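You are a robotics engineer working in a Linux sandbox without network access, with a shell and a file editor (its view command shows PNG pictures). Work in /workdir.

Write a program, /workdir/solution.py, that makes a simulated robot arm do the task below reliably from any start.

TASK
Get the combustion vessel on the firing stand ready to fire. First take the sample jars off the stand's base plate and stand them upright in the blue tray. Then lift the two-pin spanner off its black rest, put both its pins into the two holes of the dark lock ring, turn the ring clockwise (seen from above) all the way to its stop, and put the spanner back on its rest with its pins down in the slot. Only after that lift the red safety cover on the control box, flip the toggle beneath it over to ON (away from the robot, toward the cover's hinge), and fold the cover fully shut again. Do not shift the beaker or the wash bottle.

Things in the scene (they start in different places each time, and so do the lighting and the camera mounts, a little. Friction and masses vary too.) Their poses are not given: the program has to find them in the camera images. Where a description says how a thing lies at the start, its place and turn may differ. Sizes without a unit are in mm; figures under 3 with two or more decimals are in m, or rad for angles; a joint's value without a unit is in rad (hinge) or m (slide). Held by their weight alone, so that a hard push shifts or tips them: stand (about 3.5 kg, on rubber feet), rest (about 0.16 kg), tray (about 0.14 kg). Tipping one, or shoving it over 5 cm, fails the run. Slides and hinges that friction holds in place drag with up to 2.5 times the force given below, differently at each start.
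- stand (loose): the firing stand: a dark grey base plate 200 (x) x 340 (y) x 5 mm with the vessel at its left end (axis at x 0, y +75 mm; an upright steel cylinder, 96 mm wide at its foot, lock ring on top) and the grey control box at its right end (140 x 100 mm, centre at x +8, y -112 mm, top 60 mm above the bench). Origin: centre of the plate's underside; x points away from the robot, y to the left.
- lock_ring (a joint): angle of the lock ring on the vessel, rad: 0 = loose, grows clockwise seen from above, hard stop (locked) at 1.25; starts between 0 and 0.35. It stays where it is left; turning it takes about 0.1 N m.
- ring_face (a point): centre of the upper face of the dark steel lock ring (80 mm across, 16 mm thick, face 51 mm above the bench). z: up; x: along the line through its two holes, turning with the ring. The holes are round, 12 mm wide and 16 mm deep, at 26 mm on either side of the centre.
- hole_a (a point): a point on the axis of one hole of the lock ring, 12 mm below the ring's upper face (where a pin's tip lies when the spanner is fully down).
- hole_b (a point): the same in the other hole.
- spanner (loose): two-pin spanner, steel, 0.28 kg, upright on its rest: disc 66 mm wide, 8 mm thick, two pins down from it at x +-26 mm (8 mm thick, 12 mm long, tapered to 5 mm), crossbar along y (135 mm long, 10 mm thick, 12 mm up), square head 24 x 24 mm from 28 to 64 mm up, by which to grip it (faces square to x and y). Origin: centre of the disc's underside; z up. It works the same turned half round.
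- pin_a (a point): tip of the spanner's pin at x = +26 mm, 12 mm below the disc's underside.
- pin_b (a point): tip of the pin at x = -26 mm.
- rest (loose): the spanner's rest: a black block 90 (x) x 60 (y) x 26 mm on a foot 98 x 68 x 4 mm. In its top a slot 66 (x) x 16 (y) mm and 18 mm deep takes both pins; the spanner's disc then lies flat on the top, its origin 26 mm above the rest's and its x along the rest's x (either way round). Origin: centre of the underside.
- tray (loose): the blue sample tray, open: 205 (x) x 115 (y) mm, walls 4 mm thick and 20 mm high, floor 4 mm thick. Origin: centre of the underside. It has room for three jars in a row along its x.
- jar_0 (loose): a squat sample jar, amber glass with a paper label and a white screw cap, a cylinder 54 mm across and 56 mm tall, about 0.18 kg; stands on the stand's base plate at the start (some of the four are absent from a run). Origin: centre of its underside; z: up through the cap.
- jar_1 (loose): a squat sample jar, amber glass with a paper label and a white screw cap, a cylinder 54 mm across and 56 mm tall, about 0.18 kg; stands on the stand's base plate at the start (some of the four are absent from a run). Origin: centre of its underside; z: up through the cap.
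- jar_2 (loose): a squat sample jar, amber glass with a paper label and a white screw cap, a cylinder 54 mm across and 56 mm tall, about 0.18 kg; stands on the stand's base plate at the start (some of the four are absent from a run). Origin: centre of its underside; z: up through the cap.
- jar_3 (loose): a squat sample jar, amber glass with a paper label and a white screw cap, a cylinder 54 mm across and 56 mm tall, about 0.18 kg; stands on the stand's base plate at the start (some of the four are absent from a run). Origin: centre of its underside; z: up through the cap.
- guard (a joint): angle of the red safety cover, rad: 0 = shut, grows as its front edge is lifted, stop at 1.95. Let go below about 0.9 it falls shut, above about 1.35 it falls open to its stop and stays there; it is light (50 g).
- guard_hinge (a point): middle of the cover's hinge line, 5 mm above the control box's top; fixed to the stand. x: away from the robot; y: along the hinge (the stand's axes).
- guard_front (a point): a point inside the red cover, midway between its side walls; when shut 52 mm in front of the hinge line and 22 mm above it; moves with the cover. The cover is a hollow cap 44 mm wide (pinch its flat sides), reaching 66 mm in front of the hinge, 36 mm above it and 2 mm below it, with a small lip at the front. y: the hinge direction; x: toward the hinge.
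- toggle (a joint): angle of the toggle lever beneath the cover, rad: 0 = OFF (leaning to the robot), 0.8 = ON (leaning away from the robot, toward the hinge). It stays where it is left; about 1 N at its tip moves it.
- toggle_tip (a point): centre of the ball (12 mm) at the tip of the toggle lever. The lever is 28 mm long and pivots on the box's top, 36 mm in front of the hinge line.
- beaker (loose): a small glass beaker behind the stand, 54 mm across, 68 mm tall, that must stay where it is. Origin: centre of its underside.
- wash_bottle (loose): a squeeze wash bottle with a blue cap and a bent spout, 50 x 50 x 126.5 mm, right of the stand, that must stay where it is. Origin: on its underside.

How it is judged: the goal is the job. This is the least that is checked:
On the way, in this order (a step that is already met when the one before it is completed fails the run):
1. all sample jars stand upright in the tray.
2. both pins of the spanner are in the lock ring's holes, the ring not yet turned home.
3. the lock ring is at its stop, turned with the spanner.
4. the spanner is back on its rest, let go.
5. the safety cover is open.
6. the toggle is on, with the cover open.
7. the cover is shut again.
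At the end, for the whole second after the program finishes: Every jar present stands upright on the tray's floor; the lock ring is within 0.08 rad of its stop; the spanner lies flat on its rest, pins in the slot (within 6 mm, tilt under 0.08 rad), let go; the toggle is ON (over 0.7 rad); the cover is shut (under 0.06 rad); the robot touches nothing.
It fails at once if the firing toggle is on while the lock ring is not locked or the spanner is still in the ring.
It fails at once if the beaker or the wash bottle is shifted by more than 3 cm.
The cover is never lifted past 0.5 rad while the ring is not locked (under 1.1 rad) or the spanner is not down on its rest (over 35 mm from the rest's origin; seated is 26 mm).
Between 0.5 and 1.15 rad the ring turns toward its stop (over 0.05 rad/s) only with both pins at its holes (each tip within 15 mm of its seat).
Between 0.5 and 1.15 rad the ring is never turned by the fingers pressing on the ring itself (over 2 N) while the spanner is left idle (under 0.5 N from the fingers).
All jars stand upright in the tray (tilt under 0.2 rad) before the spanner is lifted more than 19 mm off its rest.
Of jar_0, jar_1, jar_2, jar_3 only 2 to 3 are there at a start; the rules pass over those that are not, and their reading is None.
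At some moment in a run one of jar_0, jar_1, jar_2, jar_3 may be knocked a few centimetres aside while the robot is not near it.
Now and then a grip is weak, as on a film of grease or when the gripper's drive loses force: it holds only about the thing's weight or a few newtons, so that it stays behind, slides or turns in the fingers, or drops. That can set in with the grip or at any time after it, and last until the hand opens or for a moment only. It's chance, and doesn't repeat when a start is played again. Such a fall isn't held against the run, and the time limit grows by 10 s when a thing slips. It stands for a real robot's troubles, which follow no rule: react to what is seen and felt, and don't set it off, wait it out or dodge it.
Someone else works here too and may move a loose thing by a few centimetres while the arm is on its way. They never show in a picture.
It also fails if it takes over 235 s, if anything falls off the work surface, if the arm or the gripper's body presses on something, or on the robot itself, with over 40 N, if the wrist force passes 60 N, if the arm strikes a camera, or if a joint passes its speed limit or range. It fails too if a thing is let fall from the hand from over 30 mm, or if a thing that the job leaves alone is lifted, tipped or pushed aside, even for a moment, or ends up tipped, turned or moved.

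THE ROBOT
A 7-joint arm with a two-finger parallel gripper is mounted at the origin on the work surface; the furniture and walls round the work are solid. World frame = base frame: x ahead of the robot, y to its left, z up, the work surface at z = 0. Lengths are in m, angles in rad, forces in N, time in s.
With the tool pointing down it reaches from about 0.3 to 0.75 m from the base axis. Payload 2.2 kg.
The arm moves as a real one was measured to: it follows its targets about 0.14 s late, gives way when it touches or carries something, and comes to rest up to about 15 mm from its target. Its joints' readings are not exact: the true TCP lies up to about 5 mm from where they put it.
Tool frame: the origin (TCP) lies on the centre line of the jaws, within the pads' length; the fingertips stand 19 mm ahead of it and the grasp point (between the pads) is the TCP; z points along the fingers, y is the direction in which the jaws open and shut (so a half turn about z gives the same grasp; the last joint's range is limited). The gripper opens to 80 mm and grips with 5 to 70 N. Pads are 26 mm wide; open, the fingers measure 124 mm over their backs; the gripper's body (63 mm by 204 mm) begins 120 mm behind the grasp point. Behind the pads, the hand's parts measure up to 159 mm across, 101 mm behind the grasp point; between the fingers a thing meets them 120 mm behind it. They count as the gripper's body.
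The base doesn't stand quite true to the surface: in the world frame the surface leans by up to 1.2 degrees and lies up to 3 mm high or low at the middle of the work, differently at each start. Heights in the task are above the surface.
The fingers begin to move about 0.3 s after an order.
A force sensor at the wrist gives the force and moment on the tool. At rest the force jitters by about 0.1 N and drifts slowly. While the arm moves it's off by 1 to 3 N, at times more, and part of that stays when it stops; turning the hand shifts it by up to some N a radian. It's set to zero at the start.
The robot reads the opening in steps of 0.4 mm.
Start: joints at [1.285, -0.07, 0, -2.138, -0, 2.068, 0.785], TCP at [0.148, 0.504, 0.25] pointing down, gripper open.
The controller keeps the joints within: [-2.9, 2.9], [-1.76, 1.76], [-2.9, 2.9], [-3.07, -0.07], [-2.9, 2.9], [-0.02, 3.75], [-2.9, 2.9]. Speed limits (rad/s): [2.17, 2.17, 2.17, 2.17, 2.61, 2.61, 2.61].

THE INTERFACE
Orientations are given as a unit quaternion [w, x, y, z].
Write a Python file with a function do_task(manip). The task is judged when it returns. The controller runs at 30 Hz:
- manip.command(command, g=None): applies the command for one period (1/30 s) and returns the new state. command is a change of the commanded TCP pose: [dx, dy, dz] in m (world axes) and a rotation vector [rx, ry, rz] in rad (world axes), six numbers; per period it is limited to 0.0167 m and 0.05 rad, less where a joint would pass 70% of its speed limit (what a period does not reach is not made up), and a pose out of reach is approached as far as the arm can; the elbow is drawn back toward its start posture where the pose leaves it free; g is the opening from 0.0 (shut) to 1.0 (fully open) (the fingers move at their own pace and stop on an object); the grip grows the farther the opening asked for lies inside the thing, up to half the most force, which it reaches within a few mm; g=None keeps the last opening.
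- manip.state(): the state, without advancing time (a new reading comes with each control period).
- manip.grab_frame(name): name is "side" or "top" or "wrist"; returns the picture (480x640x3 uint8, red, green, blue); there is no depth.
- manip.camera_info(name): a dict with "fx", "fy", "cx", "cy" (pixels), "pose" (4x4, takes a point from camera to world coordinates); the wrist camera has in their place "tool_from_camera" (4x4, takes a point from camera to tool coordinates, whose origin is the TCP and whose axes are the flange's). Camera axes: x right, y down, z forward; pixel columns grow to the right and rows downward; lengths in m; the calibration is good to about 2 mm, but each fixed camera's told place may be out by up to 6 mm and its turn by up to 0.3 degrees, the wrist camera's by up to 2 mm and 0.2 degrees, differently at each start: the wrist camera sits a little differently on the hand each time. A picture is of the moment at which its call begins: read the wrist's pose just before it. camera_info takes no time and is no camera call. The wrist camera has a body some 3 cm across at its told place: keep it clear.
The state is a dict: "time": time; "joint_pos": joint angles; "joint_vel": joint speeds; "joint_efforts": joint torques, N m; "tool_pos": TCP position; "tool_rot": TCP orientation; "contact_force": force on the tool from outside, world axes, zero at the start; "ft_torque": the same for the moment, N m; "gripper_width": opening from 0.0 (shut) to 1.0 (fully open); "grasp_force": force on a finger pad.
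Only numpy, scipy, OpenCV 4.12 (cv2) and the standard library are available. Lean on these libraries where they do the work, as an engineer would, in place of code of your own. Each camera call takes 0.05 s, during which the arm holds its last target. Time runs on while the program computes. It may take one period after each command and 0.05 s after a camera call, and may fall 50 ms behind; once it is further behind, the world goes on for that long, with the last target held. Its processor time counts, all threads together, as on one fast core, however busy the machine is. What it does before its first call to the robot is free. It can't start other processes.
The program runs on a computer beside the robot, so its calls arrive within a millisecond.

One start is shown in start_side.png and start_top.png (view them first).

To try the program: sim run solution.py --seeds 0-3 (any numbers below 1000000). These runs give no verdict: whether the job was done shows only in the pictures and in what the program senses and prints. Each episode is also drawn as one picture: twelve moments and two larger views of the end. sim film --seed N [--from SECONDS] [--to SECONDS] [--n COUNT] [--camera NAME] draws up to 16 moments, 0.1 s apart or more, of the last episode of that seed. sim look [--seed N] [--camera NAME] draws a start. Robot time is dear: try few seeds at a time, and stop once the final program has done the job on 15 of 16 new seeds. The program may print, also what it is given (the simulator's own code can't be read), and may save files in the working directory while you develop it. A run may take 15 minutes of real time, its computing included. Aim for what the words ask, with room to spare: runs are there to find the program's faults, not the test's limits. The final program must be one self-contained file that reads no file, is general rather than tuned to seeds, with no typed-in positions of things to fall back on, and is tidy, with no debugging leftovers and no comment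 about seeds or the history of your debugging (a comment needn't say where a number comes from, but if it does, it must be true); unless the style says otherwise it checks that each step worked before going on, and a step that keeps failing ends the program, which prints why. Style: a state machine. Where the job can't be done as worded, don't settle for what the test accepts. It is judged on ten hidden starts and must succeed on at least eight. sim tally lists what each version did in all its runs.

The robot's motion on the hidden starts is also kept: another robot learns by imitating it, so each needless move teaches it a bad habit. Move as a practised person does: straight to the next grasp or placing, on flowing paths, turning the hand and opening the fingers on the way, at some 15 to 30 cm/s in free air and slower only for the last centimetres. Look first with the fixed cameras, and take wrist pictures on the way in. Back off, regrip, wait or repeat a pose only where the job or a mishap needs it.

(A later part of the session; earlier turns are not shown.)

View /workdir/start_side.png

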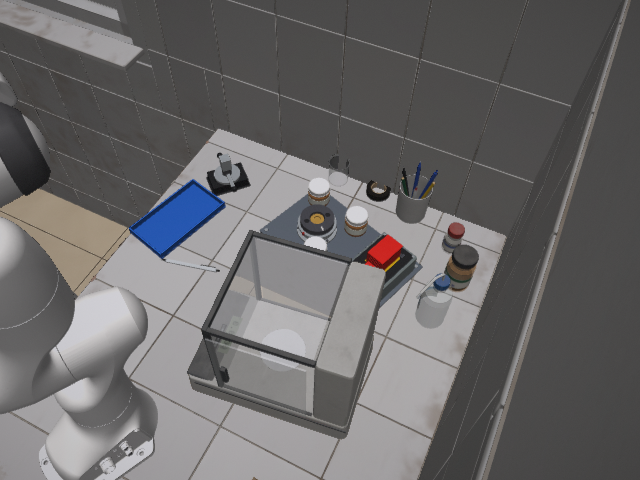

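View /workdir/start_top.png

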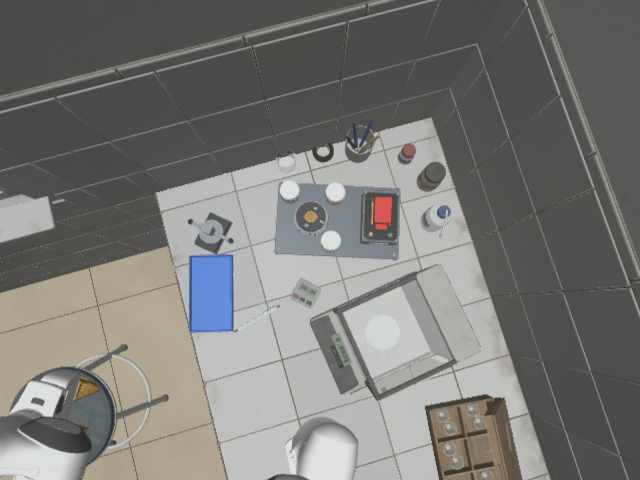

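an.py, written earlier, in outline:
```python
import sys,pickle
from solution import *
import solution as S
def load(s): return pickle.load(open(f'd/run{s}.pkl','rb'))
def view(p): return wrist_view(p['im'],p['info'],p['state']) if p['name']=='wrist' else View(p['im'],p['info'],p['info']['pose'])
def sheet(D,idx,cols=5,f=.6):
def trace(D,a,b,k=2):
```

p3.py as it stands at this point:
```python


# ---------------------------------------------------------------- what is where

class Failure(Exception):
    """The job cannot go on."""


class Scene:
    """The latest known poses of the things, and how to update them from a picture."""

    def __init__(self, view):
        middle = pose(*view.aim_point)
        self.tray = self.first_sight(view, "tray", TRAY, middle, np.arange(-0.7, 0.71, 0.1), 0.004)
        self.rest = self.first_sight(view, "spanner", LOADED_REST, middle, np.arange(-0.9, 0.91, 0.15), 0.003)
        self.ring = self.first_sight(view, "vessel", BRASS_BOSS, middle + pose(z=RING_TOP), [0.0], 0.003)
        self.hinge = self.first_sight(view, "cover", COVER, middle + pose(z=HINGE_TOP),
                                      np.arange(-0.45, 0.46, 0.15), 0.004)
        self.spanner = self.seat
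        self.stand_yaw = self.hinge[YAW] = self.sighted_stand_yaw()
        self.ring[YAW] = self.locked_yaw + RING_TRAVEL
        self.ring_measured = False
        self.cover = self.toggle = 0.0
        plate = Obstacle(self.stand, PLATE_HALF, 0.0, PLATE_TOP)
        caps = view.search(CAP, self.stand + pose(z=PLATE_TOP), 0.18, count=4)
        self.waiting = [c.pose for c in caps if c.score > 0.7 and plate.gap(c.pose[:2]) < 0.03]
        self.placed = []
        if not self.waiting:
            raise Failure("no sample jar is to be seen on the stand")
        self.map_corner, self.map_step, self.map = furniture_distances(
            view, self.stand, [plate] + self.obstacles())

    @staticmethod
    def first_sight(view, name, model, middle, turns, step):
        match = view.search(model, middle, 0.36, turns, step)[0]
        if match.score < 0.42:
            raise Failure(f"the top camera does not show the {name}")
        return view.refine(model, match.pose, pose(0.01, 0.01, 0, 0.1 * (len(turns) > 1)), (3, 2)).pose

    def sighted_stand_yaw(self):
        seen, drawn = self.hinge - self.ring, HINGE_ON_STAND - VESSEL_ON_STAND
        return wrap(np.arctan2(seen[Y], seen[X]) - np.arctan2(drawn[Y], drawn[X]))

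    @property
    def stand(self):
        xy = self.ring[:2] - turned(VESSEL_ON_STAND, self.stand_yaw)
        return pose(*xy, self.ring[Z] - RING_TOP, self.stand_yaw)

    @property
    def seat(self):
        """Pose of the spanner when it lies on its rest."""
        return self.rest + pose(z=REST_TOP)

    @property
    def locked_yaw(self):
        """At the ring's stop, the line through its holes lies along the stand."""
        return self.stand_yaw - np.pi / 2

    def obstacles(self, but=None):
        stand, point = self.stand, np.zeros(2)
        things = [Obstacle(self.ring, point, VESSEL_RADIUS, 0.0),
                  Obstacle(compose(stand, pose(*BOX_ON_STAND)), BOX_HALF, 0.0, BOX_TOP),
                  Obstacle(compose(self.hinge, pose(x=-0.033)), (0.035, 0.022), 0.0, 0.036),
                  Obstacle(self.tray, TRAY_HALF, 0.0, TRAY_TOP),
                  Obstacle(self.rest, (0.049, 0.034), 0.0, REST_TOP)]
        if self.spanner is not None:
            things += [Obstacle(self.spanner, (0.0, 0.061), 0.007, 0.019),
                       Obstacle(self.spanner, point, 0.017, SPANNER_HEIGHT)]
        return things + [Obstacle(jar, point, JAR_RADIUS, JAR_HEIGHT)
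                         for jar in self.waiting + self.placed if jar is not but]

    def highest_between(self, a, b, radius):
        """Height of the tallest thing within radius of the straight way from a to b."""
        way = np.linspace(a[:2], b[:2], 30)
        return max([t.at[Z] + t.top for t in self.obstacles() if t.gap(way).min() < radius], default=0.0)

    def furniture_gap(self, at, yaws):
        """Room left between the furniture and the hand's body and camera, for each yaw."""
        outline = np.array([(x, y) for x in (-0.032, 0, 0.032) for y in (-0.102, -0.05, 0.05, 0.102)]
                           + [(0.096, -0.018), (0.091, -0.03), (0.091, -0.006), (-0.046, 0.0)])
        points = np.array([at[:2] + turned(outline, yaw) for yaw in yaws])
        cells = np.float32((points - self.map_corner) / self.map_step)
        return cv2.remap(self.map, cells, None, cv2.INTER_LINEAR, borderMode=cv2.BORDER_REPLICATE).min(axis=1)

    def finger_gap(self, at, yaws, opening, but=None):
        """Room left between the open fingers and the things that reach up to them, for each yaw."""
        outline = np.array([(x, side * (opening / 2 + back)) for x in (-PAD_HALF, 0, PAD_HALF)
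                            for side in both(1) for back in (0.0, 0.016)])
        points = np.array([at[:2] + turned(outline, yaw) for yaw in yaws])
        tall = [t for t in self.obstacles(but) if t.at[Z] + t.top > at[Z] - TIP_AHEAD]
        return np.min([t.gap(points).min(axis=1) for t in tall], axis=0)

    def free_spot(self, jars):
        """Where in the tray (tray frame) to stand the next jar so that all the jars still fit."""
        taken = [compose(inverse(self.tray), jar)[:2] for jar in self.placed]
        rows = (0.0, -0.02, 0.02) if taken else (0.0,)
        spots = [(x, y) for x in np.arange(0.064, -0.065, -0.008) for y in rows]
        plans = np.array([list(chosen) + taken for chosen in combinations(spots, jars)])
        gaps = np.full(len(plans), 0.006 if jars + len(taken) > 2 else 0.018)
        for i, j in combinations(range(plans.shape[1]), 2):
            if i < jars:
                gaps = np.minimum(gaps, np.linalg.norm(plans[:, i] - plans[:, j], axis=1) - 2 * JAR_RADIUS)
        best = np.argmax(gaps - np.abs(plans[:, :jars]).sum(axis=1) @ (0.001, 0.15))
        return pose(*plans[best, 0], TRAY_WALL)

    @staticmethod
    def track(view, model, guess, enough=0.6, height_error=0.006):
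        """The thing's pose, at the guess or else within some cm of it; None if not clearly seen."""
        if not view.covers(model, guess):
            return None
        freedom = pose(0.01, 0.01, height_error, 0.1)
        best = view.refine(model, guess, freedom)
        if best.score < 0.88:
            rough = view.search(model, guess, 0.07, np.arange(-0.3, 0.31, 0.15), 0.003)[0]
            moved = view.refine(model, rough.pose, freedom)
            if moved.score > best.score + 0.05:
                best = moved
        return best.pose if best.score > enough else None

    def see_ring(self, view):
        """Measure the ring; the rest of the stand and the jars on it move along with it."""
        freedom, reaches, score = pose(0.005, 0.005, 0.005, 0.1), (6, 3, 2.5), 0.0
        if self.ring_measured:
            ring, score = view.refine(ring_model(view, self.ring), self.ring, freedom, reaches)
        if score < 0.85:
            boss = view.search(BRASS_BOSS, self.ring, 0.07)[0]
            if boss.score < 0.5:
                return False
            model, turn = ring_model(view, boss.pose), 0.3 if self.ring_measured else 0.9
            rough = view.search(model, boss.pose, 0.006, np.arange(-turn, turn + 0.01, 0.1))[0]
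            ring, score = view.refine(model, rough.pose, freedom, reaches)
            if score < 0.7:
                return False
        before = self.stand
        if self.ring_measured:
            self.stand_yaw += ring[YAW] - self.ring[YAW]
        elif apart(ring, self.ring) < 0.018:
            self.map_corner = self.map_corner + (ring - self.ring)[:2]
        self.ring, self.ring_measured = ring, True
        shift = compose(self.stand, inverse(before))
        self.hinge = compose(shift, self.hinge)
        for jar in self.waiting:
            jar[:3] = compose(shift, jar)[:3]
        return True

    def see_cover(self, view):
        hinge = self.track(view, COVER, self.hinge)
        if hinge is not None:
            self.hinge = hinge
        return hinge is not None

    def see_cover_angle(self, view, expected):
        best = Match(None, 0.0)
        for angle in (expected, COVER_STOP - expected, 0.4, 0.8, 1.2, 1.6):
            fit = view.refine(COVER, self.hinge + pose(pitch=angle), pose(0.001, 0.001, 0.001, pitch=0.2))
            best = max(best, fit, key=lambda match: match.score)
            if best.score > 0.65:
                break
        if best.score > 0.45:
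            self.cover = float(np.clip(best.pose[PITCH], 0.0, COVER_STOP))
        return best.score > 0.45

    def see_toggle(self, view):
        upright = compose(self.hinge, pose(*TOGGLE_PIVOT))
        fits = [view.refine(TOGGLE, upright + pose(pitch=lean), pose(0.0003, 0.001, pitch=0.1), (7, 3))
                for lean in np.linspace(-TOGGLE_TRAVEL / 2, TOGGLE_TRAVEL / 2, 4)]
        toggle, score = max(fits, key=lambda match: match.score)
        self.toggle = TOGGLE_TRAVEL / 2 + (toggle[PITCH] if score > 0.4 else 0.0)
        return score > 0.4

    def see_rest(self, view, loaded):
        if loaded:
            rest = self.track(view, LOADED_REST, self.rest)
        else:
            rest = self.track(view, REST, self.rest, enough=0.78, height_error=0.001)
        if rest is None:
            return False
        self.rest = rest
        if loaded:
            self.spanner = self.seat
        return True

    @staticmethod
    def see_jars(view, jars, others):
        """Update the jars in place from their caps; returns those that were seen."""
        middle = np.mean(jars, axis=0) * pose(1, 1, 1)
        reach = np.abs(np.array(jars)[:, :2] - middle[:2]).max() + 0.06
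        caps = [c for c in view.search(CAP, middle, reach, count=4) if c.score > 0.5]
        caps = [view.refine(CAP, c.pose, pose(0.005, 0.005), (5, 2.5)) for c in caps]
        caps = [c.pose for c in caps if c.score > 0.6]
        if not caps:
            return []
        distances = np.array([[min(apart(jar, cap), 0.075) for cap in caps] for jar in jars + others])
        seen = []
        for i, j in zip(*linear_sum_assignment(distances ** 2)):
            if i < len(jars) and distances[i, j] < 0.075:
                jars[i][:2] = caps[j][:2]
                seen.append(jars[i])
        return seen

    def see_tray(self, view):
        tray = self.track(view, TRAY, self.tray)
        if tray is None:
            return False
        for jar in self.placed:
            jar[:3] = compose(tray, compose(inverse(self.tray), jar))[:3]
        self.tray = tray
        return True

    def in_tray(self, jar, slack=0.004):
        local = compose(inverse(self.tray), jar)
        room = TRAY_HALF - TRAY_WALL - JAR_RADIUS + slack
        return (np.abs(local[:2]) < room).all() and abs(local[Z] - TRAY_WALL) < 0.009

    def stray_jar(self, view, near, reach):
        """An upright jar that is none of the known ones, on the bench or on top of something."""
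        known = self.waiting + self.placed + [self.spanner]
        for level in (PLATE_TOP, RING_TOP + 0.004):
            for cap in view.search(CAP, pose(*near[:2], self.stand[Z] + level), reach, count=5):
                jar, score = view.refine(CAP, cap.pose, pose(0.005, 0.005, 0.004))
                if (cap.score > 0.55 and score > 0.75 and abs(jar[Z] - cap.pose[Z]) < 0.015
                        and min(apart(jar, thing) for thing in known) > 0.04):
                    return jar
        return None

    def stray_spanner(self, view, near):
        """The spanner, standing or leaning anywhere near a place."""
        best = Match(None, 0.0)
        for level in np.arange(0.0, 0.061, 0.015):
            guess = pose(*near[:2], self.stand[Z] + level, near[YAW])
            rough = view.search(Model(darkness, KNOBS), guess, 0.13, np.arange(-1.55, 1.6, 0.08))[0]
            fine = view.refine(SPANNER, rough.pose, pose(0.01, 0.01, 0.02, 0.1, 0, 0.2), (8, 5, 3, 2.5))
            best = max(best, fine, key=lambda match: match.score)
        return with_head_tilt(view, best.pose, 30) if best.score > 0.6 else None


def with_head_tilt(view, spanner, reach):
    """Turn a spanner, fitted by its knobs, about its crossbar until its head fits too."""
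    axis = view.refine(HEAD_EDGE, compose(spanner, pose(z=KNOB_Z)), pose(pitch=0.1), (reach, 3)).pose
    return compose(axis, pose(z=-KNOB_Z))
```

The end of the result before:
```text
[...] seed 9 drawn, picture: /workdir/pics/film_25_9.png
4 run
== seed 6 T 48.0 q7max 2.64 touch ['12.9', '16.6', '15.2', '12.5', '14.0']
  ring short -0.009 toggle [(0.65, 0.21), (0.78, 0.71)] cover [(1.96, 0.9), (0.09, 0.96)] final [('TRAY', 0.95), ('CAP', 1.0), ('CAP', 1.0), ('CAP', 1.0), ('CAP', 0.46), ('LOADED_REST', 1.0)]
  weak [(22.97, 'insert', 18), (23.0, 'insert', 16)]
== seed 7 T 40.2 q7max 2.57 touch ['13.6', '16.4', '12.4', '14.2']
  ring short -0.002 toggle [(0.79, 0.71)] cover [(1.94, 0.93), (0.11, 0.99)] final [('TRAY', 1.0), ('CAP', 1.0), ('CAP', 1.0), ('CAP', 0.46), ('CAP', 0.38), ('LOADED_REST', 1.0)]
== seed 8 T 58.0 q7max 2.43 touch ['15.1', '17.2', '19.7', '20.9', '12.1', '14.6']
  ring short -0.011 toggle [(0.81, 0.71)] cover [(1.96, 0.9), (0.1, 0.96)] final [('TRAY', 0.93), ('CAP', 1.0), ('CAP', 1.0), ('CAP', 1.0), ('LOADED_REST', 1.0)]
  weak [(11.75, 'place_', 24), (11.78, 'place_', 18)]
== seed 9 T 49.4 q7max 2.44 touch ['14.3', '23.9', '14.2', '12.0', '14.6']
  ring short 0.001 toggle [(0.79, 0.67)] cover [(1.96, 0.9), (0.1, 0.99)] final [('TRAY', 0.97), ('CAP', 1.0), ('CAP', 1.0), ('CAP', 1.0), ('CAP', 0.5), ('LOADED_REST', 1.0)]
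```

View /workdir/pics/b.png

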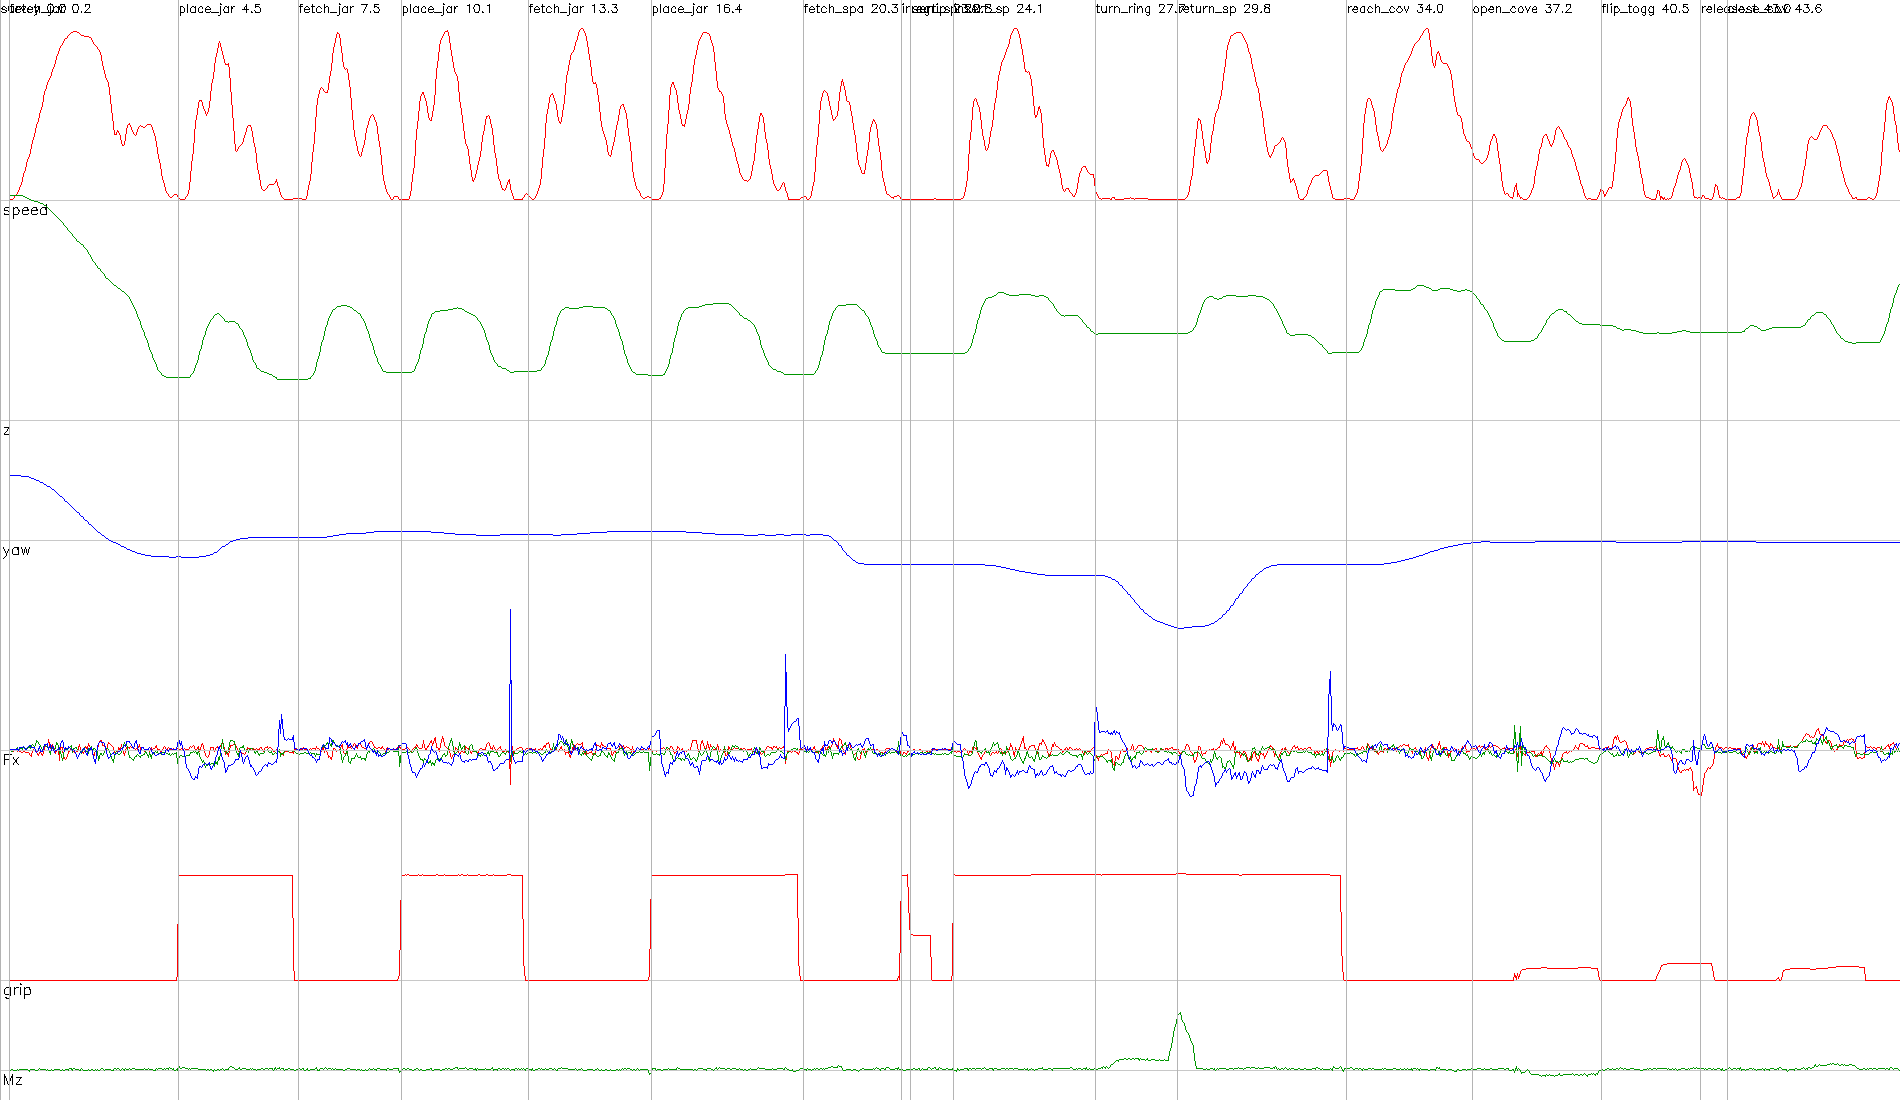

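```bash
cd /workdir; cat > t8.py <<'E'
from an import *
for s in (6,7,8,9):
    D=load(s);P=D['pics']
    pre=[p for p in P if p['phase']=='reach_cover'][-1];post=[p for p in P if p['phase']=='close_cover'][-1];h=[f[1] for f in pre['fits'] if f[0]=='COVER'][-1]
    for p in (pre,post): print(s,view(p).refine(COVER,h,pose(.001,.001,.001,0,.2)),view(p).refine(COVER,h,pose(0,0,0,0,.2)).pose[4],view(p).refine(COVER,h,pose(.01,.01,.01,.1)).pose)
for s in (8,9):
    D=load(s);P=D['pics']
    for i,p in enumerate(P):
        if p['phase'] in('place_jar','find_jar'):
            for n,po,sc in p['fits']: print(s,i,'%.1f'%p['state']['time'],n,(po*1e3).round(1),'%.2f'%sc)
D=load(9);sheet(D,range(1,17),4,.7)
E
python3 t8.py
```

View /workdir/pics/a.png

```text
6 Match(pose=array([ 0.6214, -0.131 ,  0.065 , -0.0428,  0.0228,  0.    ]), score=np.float64(0.9746835443037974)) 0.019505229432354262 [ 0.6214 -0.1309  0.0651 -0.0426  0.      0.    ]
6 Match(pose=array([ 0.6194, -0.1309,  0.0626, -0.0428,  0.0878,  0.    ]), score=np.float64(0.9647058823529412)) 0.017208602788923784 [ 0.6195 -0.1309  0.0653 -0.043   0.      0.    ]
7 Match(pose=array([ 0.644 , -0.069 ,  0.0632,  0.1087,  0.0515,  0.    ]), score=np.float64(1.0)) 0.02607962151233203 [ 0.644  -0.069   0.0645  0.1086  0.      0.    ]
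7 Match(pose=array([ 0.6421, -0.0692,  0.0609,  0.1087,  0.1135,  0.    ]), score=np.float64(0.9883720930232558)) 0.008876283312542267 [ 0.6423 -0.0692  0.0645  0.1093  0.      0.    ]
8 Match(pose=array([ 0.6749, -0.1485,  0.0596,  0.105 ,  0.0858,  0.    ]), score=np.float64(0.9866666666666667)) 0.006873140897692935 [ 0.675  -0.1485  0.0618  0.105   0.      0.    ]
8 Match(pose=array([ 0.6745, -0.1484,  0.0595,  0.105 ,  0.0988,  0.    ]), score=np.float64(0.9647058823529412)) 0.07127078381941941 [ 0.6747 -0.1483  0.0624  0.1059  0.      0.    ]
9 Match(pose=array([ 0.6611, -0.1407,  0.0608,  0.1082,  0.0401,  0.    ]), score=np.float64(0.9743589743589743)) 0.02739111975213708 [ 0.6611 -0.1407  0.0616  0.1079  0.      0.    ]
9 Match(pose=array([ 0.6594, -0.1407,  0.0594,  0.1082,  0.1017,  0.    ]), score=np.float64(0.9883720930232558)) 0.052759201328584054 [ 0.6596 -0.1407  0.0625  0.1088  0.      0.    ]
8 3 6.0 TRAY [400.6 281.6   0.  -20.6   0.    0. ] 0.00
8 3 6.0 TRAY [392.7 300.1  -0.1 -25.8   0.    0. ] 0.93
8 4 6.4 TRAY [391.9 298.8  -6.3 -22.9   0.    0. ] 1.00
8 5 8.2 CAP [456.9 298.    1.2   0.    0.    0. ] 1.00
8 8 14.8 TRAY [392.8 307.2  -6.8  62.7   0.    0. ] 0.84
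8 8 14.8 TRAY [392.8 307.2  -6.9  63.    0.    0. ] 0.84
8 8 14.8 CAP [456.2 337.8  -2.8   0.    0.    0. ] 0.86
8 9 15.2 TRAY [394.5 306.3  -2.9  67.6   0.    0. ] 0.76
8 9 15.2 TRAY [394.5 306.3  -2.9  67.6   0.    0. ] 0.76
8 9 15.2 CAP [457.6 336.    1.1   0.    0.    0. ] 0.78
8 10 16.8 CAP [405.5 309.    1.5   0.    0.    0. ] 1.00
8 13 23.5 TRAY [393.9 307.3  -7.5  67.5   0.    0. ] 0.84
8 13 23.5 TRAY [393.9 307.3  -7.5  67.6   0.    0. ] 0.84
8 13 23.5 CAP [401.8 310.5  -3.5   0.    0.    0. ] 0.80
8 13 23.5 CAP [458.  334.   -3.5   0.    0.    0. ] 0.53
8 14 23.9 TRAY [394.  305.8  -5.6  68.6   0.    0. ] 0.89
8 14 23.9 CAP [403.8 308.7  -1.6   0.    0.    0. ] 0.94
8 14 23.9 CAP [458.6 336.6  -1.6   0.    0.    0. ] 0.89
8 15 25.5 CAP [346.1 302.2  10.7   0.    0.    0. ] 0.88
8 16 26.9 TRAY [395.  304.6  -5.8  66.6   0.    0. ] 1.00
8 16 26.9 CAP [404.4 306.8  -1.8   0.    0.    0. ] 0.86
8 16 26.9 CAP [340.4 301.1   7.2   0.    0.    0. ] 0.97
8 19 29.3 TRAY [394.9 305.9  -3.6  69.3   0.    0. ] 0.95
8 19 29.3 CAP [404.1 308.6   0.4   0.    0.    0. ] 0.61
8 19 29.3 CAP [459.4 336.6   0.4   0.    0.    0. ] 0.71
8 20 29.4 TRAY [394.9 305.8  -3.8  69.6   0.    0. ] 0.92
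8 20 29.4 CAP [404.  308.8   0.2   0.    0.    0. ] 0.69
8 20 29.4 CAP [456.8 335.1   0.2   0.    0.    0. ] 0.93
8 21 30.9 CAP [345.8 303.6  10.8   0.    0.    0. ] 0.90
8 22 32.3 TRAY [395.1 304.7  -5.8  66.7   0.    0. ] 1.00
8 22 32.3 CAP [404.6 307.   -1.8   0.    0.    0. ] 0.83
8 22 32.3 CAP [340.9 302.3  -1.8   0.    0.    0. ] 0.66
8 22 32.3 CAP [340.2 302.5   7.    0.    0.    0. ] 1.00
9 3 5.9 TRAY [561.1 266.7  -0.2 -30.4   0.    0. ] 0.35
9 3 5.9 TRAY [560.6 252.   -0.1 -37.1   0.    0. ] 0.61
9 4 6.3 TRAY [561.7 253.1   0.2 -36.6   0.    0. ] 0.73
9 4 6.3 TRAY [560.8 256.   -8.7 -36.2   0.    0. ] 0.96
9 5 7.9 CAP [629.3 251.2   7.8   0.    0.    0. ] 0.83
9 6 9.3 TRAY [561.2 254.8  -7.  -32.9   0.    0. ] 0.99
9 6 9.3 CAP [622.9 251.3   2.7   0.    0.    0. ] 0.98
9 9 12.7 TRAY [560.  258.2 -11.6 -39.4   0.    0. ] 0.98
9 9 12.7 CAP [621.9 253.5  -1.9   0.    0.    0. ] 0.87
9 10 13.0 TRAY [561.1 256.2  -9.5 -34.7   0.    0. ] 0.92
9 10 13.0 CAP [622.4 252.1   0.2   0.    0.    0. ] 0.95
9 11 14.4 CAP [568.8 253.9   8.4   0.    0.    0. ] 0.81
9 12 15.8 TRAY [561.2 254.9  -8.1 -33.6   0.    0. ] 1.00
9 12 15.8 CAP [562.9 253.9   1.6   0.    0.    0. ] 0.98
9 12 15.8 CAP [620.7 251.4   1.6   0.    0.    0. ] 1.00
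9 12 15.8 CAP [563.1 253.8   3.5   0.    0.    0. ] 1.00
9 15 20.8 TRAY [559.5 257.8 -10.9 -40.5   0.    0. ] 1.00
9 15 20.8 CAP [562.  255.4  -0.2   0.    0.    0. ] 0.90
9 16 21.2 TRAY [559.5 256.2  -8.8 -36.6   0.    0. ] 1.00
9 16 21.2 CAP [562.  254.3   1.9   0.    0.    0. ] 0.95
9 16 21.2 CAP [619.4 251.4   1.9   0.    0.    0. ] 0.98
9 17 22.9 CAP [499.2 258.1  -1.6   0.    0.    0. ] 0.99
```

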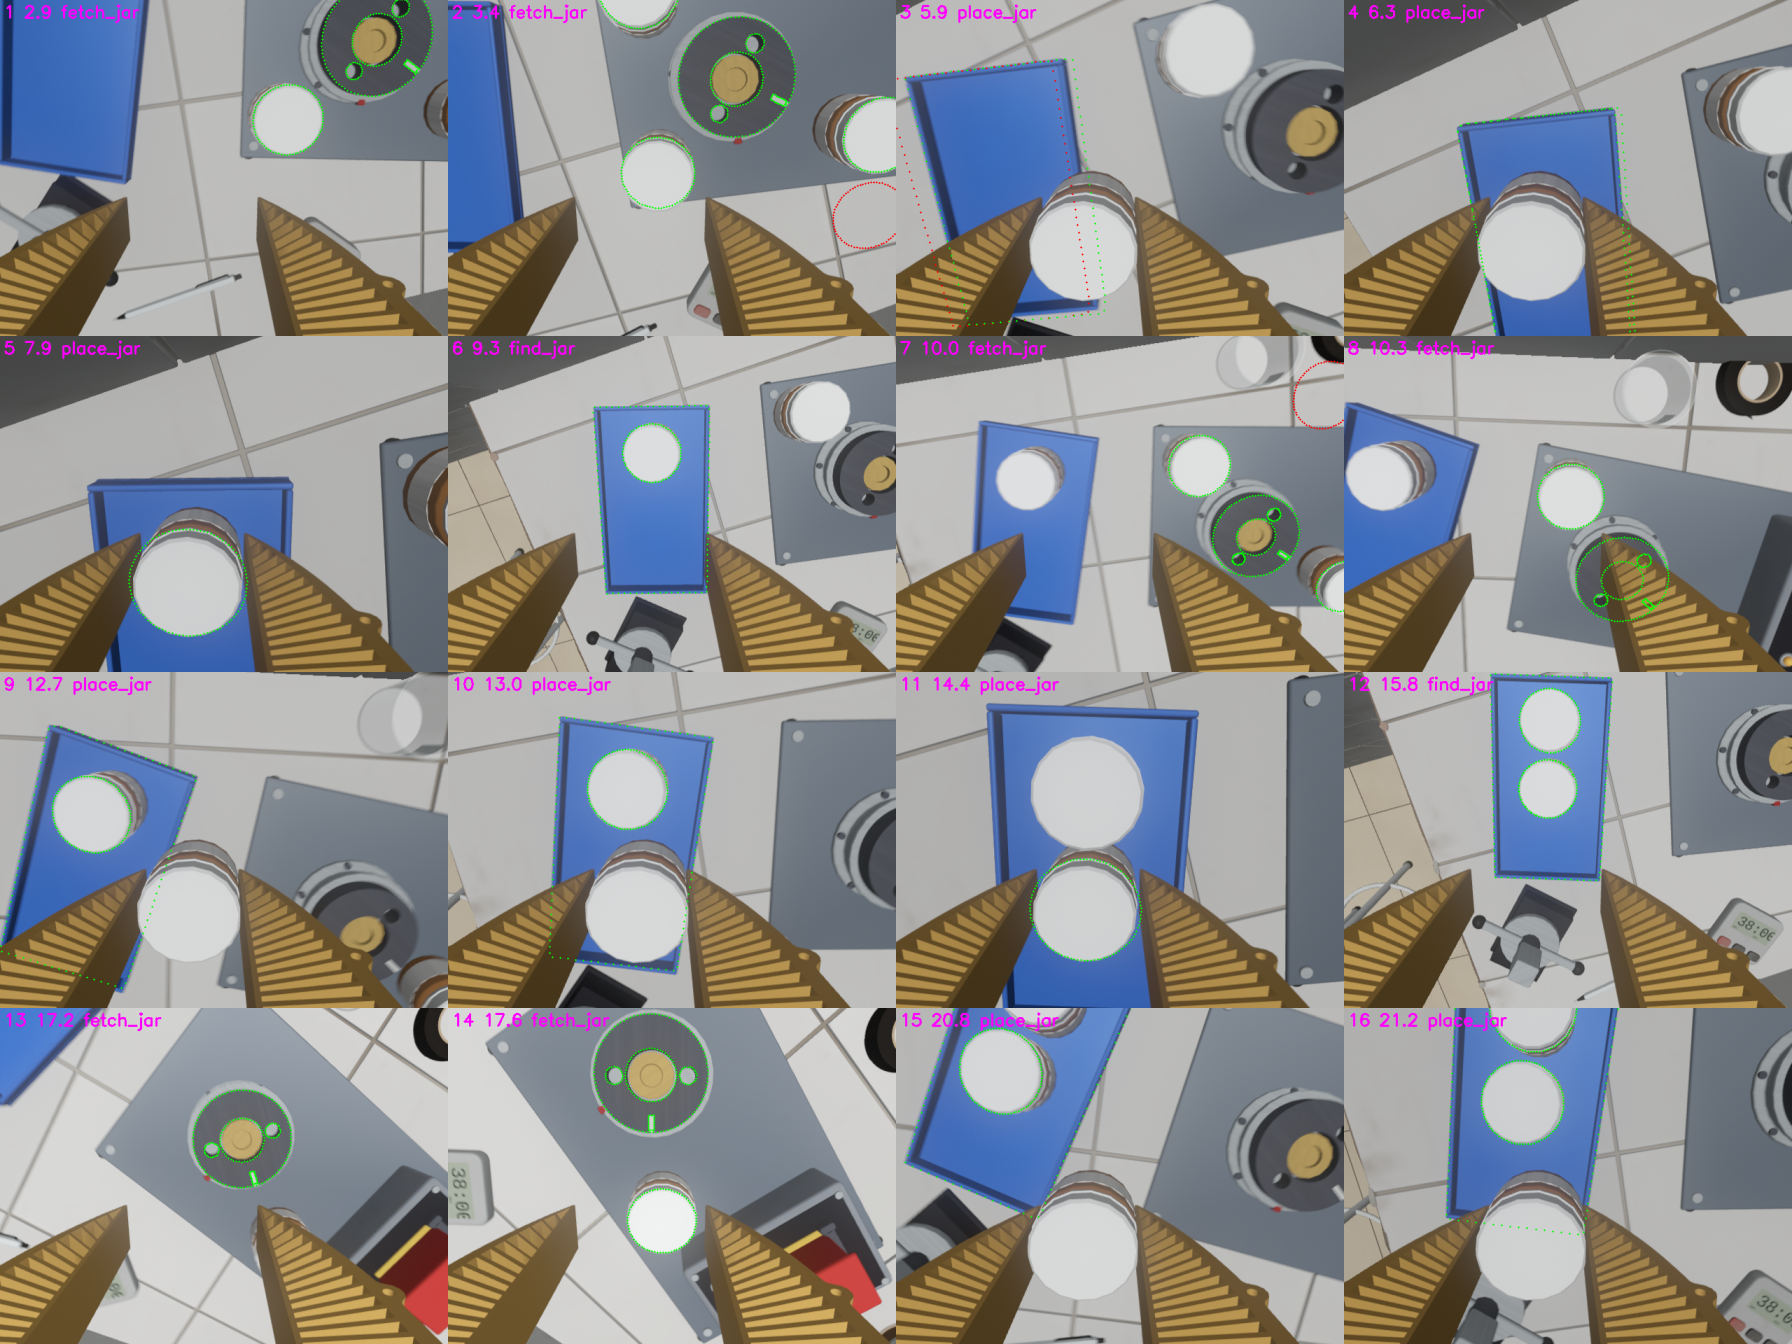

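```bash
cd /workdir; cat > t9.py <<'E'
from an import *
for s in (6,7,8,9):
    D=load(s);L=D['log'];at=lambda t:hand_pose(min(L,key=lambda l:abs(l['time']-t)))
    print(s,[(e[1][:9],(at(e[0])[:3]*1e3).round(1).tolist()) for e in D['ev'] if e[1]=='place_jar' or e[1].startswith('touch')][:8])
    print('   ring z',[round(float(f[1][2])*1e3,1) for p in D['pics'] for f in p['fits'] if f[0]=='RING' and f[2]>.7])
D=load(9);trace(D,13.2,14.5,2)
E
python3 t9.py; cat p3.py p4.py | sed -n 1,400p | grep -n "def in_tray" 
```

```text
6 [('place_jar', [515.5, 118.6, 46.8]), ('touch 12.', [570.1, 269.6, 45.2]), ('place_jar', [644.4, 115.6, 52.3]), ('touch 16.', [507.6, 265.7, 53.1]), ('place_jar', [517.3, 1.4, 49.8]), ('touch 15.', [440.6, 261.1, 50.2]), ('touch 12.', [578.4, 60.2, 95.5]), ('touch 14.', [340.8, 274.7, 74.4])]
   ring z [51.5, 50.1, 54.7, 50.1, 50.9, 50.3, 50.0, 49.7, 50.1, 52.4]
7 [('place_jar', [634.2, 179.3, 49.7]), ('touch 13.', [598.2, 301.4, 49.7]), ('place_jar', [646.9, 58.0, 51.6]), ('touch 16.', [524.8, 294.0, 52.7]), ('touch 12.', [574.9, 111.8, 95.7]), ('touch 14.', [367.4, 293.0, 71.3])]
   ring z [51.7, 52.9, 53.4, 53.9, 51.2, 51.1, 51.1, 50.8, 52.3]
8 [('place_jar', [538.3, 80.0, 42.7]), ('touch 15.', [458.5, 297.7, 41.2]), ('place_jar', [666.5, 94.4, 47.3]), ('place_jar', [666.1, 94.2, 48.2]), ('touch 17.', [405.7, 308.4, 48.2]), ('place_jar', [682.7, -22.1, 47.9]), ('touch 19.', [342.3, 303.0, 48.1]), ('place_jar', [342.2, 301.9, 50.9])]
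   ring z [47.7, 46.2, 50.4, 49.0, 50.0, 48.4, 48.4, 47.3, 46.4, 44.8, 48.2, 48.0]
9 [('place_jar', [529.1, 94.5, 42.6]), ('touch 14.', [624.9, 254.1, 38.8]), ('place_jar', [655.5, 104.6, 48.7]), ('touch 23.', [563.4, 255.6, 47.8]), ('place_jar', [551.7, -58.6, 41.5]), ('touch 14.', [496.3, 258.9, 38.6]), ('touch 12.', [589.5, 41.8, 88.3]), ('touch 14.', [385.2, 281.8, 63.8])]
   ring z [47.9, 45.5, 51.4, 51.4, 43.4, 44.3, 45.1, 44.9, 43.5, 45.4, 42.2, 47.7]
13.22 place_ja 0 [562.9 254.8 118.5  33.1   1.2  -0.2] [ -1.3   2.8 -11.3 -33.1  -1.2   0.2] [-0.7 -0.5 -1.2] 0.00 w51.2 g44.0 F35.0
13.29 place_ja 0 [560.3 257.8 115.5  20.4  -0.7   0.4] [  1.7  -0.7 -15.6 -20.4   0.7  -0.4] [-0.6  0.9 -1.1] 0.01 w51.2 g44.0 F35.0
13.36 place_ja 0 [558.6 257.8 111.7  14.1  -1.5   0.8] [  3.6  -1.3 -20.2 -14.1   1.5  -0.8] [-0.9 -0.4 -1.4] 0.01 w51.2 g44.0 F35.0
13.43 place_ja 0 [558.4 256.3 106.6   9.5  -2.1   0.2] [  3.9  -0.  -23.8  -9.5   2.1  -0.2] [-1.2 -0.3 -0.5] 0.01 w51.2 g44.0 F35.0
13.49 place_ja 0 [559.6 255.   99.6   6.4  -3.   -0.5] [  2.8   1.2 -25.2  -6.4   3.    0.5] [-0.6 -0.4 -1.1] 0.01 w51.2 g44.0 F35.0
13.56 place_ja 0 [560.8 254.5  90.5   4.2  -3.   -1.2] [  1.7   1.8 -24.2  -4.2   3.    1.2] [-0.1 -0.3 -1.2] 0.01 w51.2 g44.0 F35.0
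13.62 place_ja 0 [561.1 254.5  80.2   3.   -1.5  -2.1] [  1.3   1.7 -21.2  -3.    1.5   2.1] [ 0.1  0.4 -1.8] 0.01 w51.2 g44.0 F35.0
13.69 place_ja 0 [561.1 254.4  70.2   2.2   0.8  -3.3] [  1.3   1.8 -17.3  -2.2  -0.8   3.3] [-0.4 -0.3 -2.5] 0.01 w51.2 g44.0 F35.0
13.76 place_ja 0 [561.  254.4  61.9   1.6   2.2  -4.2] [  1.4   1.9 -13.3  -1.6  -2.2   4.2] [-0.1 -0.1 -2.7] 0.01 w51.2 g44.0 F35.0
13.82 place_ja 0 [561.3 254.4  55.6   1.    1.9  -4.2] [ 1.1  1.8 -9.5 -1.  -1.9  4.2] [-0.2 -0.5 -2.6] 0.00 w51.2 g44.0 F35.0
13.89 place_ja 0 [561.8 254.7  51.1   0.7   0.5  -3.6] [ 0.6  1.5 -6.8 -0.7 -0.5  3.6] [-0.4 -0.5 -2. ] -0.00 w51.2 g44.0 F35.0
13.96 place_ja 0 [562.4 254.9  48.1   0.4  -0.9  -3. ] [ 0.   1.3 -5.8 -0.4  0.9  3. ] [-0.2 -0.4 -2.1] 0.01 w51.2 g44.0 F35.0
14.03 place_ja 0 [563.4 255.6  47.8   0.2  -3.2  -1.8] [-0.9  0.6 -7.6 -0.2  3.2  1.8] [-0.  -0.2 -0.9] 0.01 w51.2 g44.0 F35.0
14.09 place_ja 1 [563.7 256.   47.7   0.4  -4.2  -1.3] [-0.4 -0.4  0.1 -0.4  4.2  1.3] [-1.  -0.5 -1.5] 0.02 w51.2 g72.0 F35.0
14.16 place_ja 1 [564.4 256.3  48.3   0.4  -5.5  -0.7] [-1.  -0.7 -0.5 -0.4  5.5  0.7] [-0.5 -0.2 -1.7] 0.01 w51.2 g72.0 F35.0
14.22 place_ja 1 [565.  256.6  48.8   0.5  -6.7  -0.1] [-1.7 -1.  -1.1 -0.5  6.7  0.1] [-0.1 -0.2 -1.6] 0.01 w51.2 g72.0 F35.0
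14.29 place_ja 1 [565.1 256.6  48.9   0.4  -6.9  -0. ] [-1.8 -1.  -1.1 -0.4  6.9  0. ] [-0.4 -0.5 -2.1] 0.00 w51.2 g72.0 F35.0
14.36 place_ja 1 [565.2 256.6  48.9   0.4  -6.9  -0. ] [-1.8 -1.  -1.2 -0.4  6.9  0. ] [-0.  -0.4 -1.9] -0.00 w52.3 g72.0 F6.1
14.43 place_ja 1 [565.3 256.7  49.1   0.4  -7.3   0.1] [-2.  -1.1 -1.3 -0.4  7.3 -0.1] [-0.1 -0.3 -0.3] 0.00 w57.1 g72.0 F0.0
210:    def in_tray(self, jar, slack=0.004):
```

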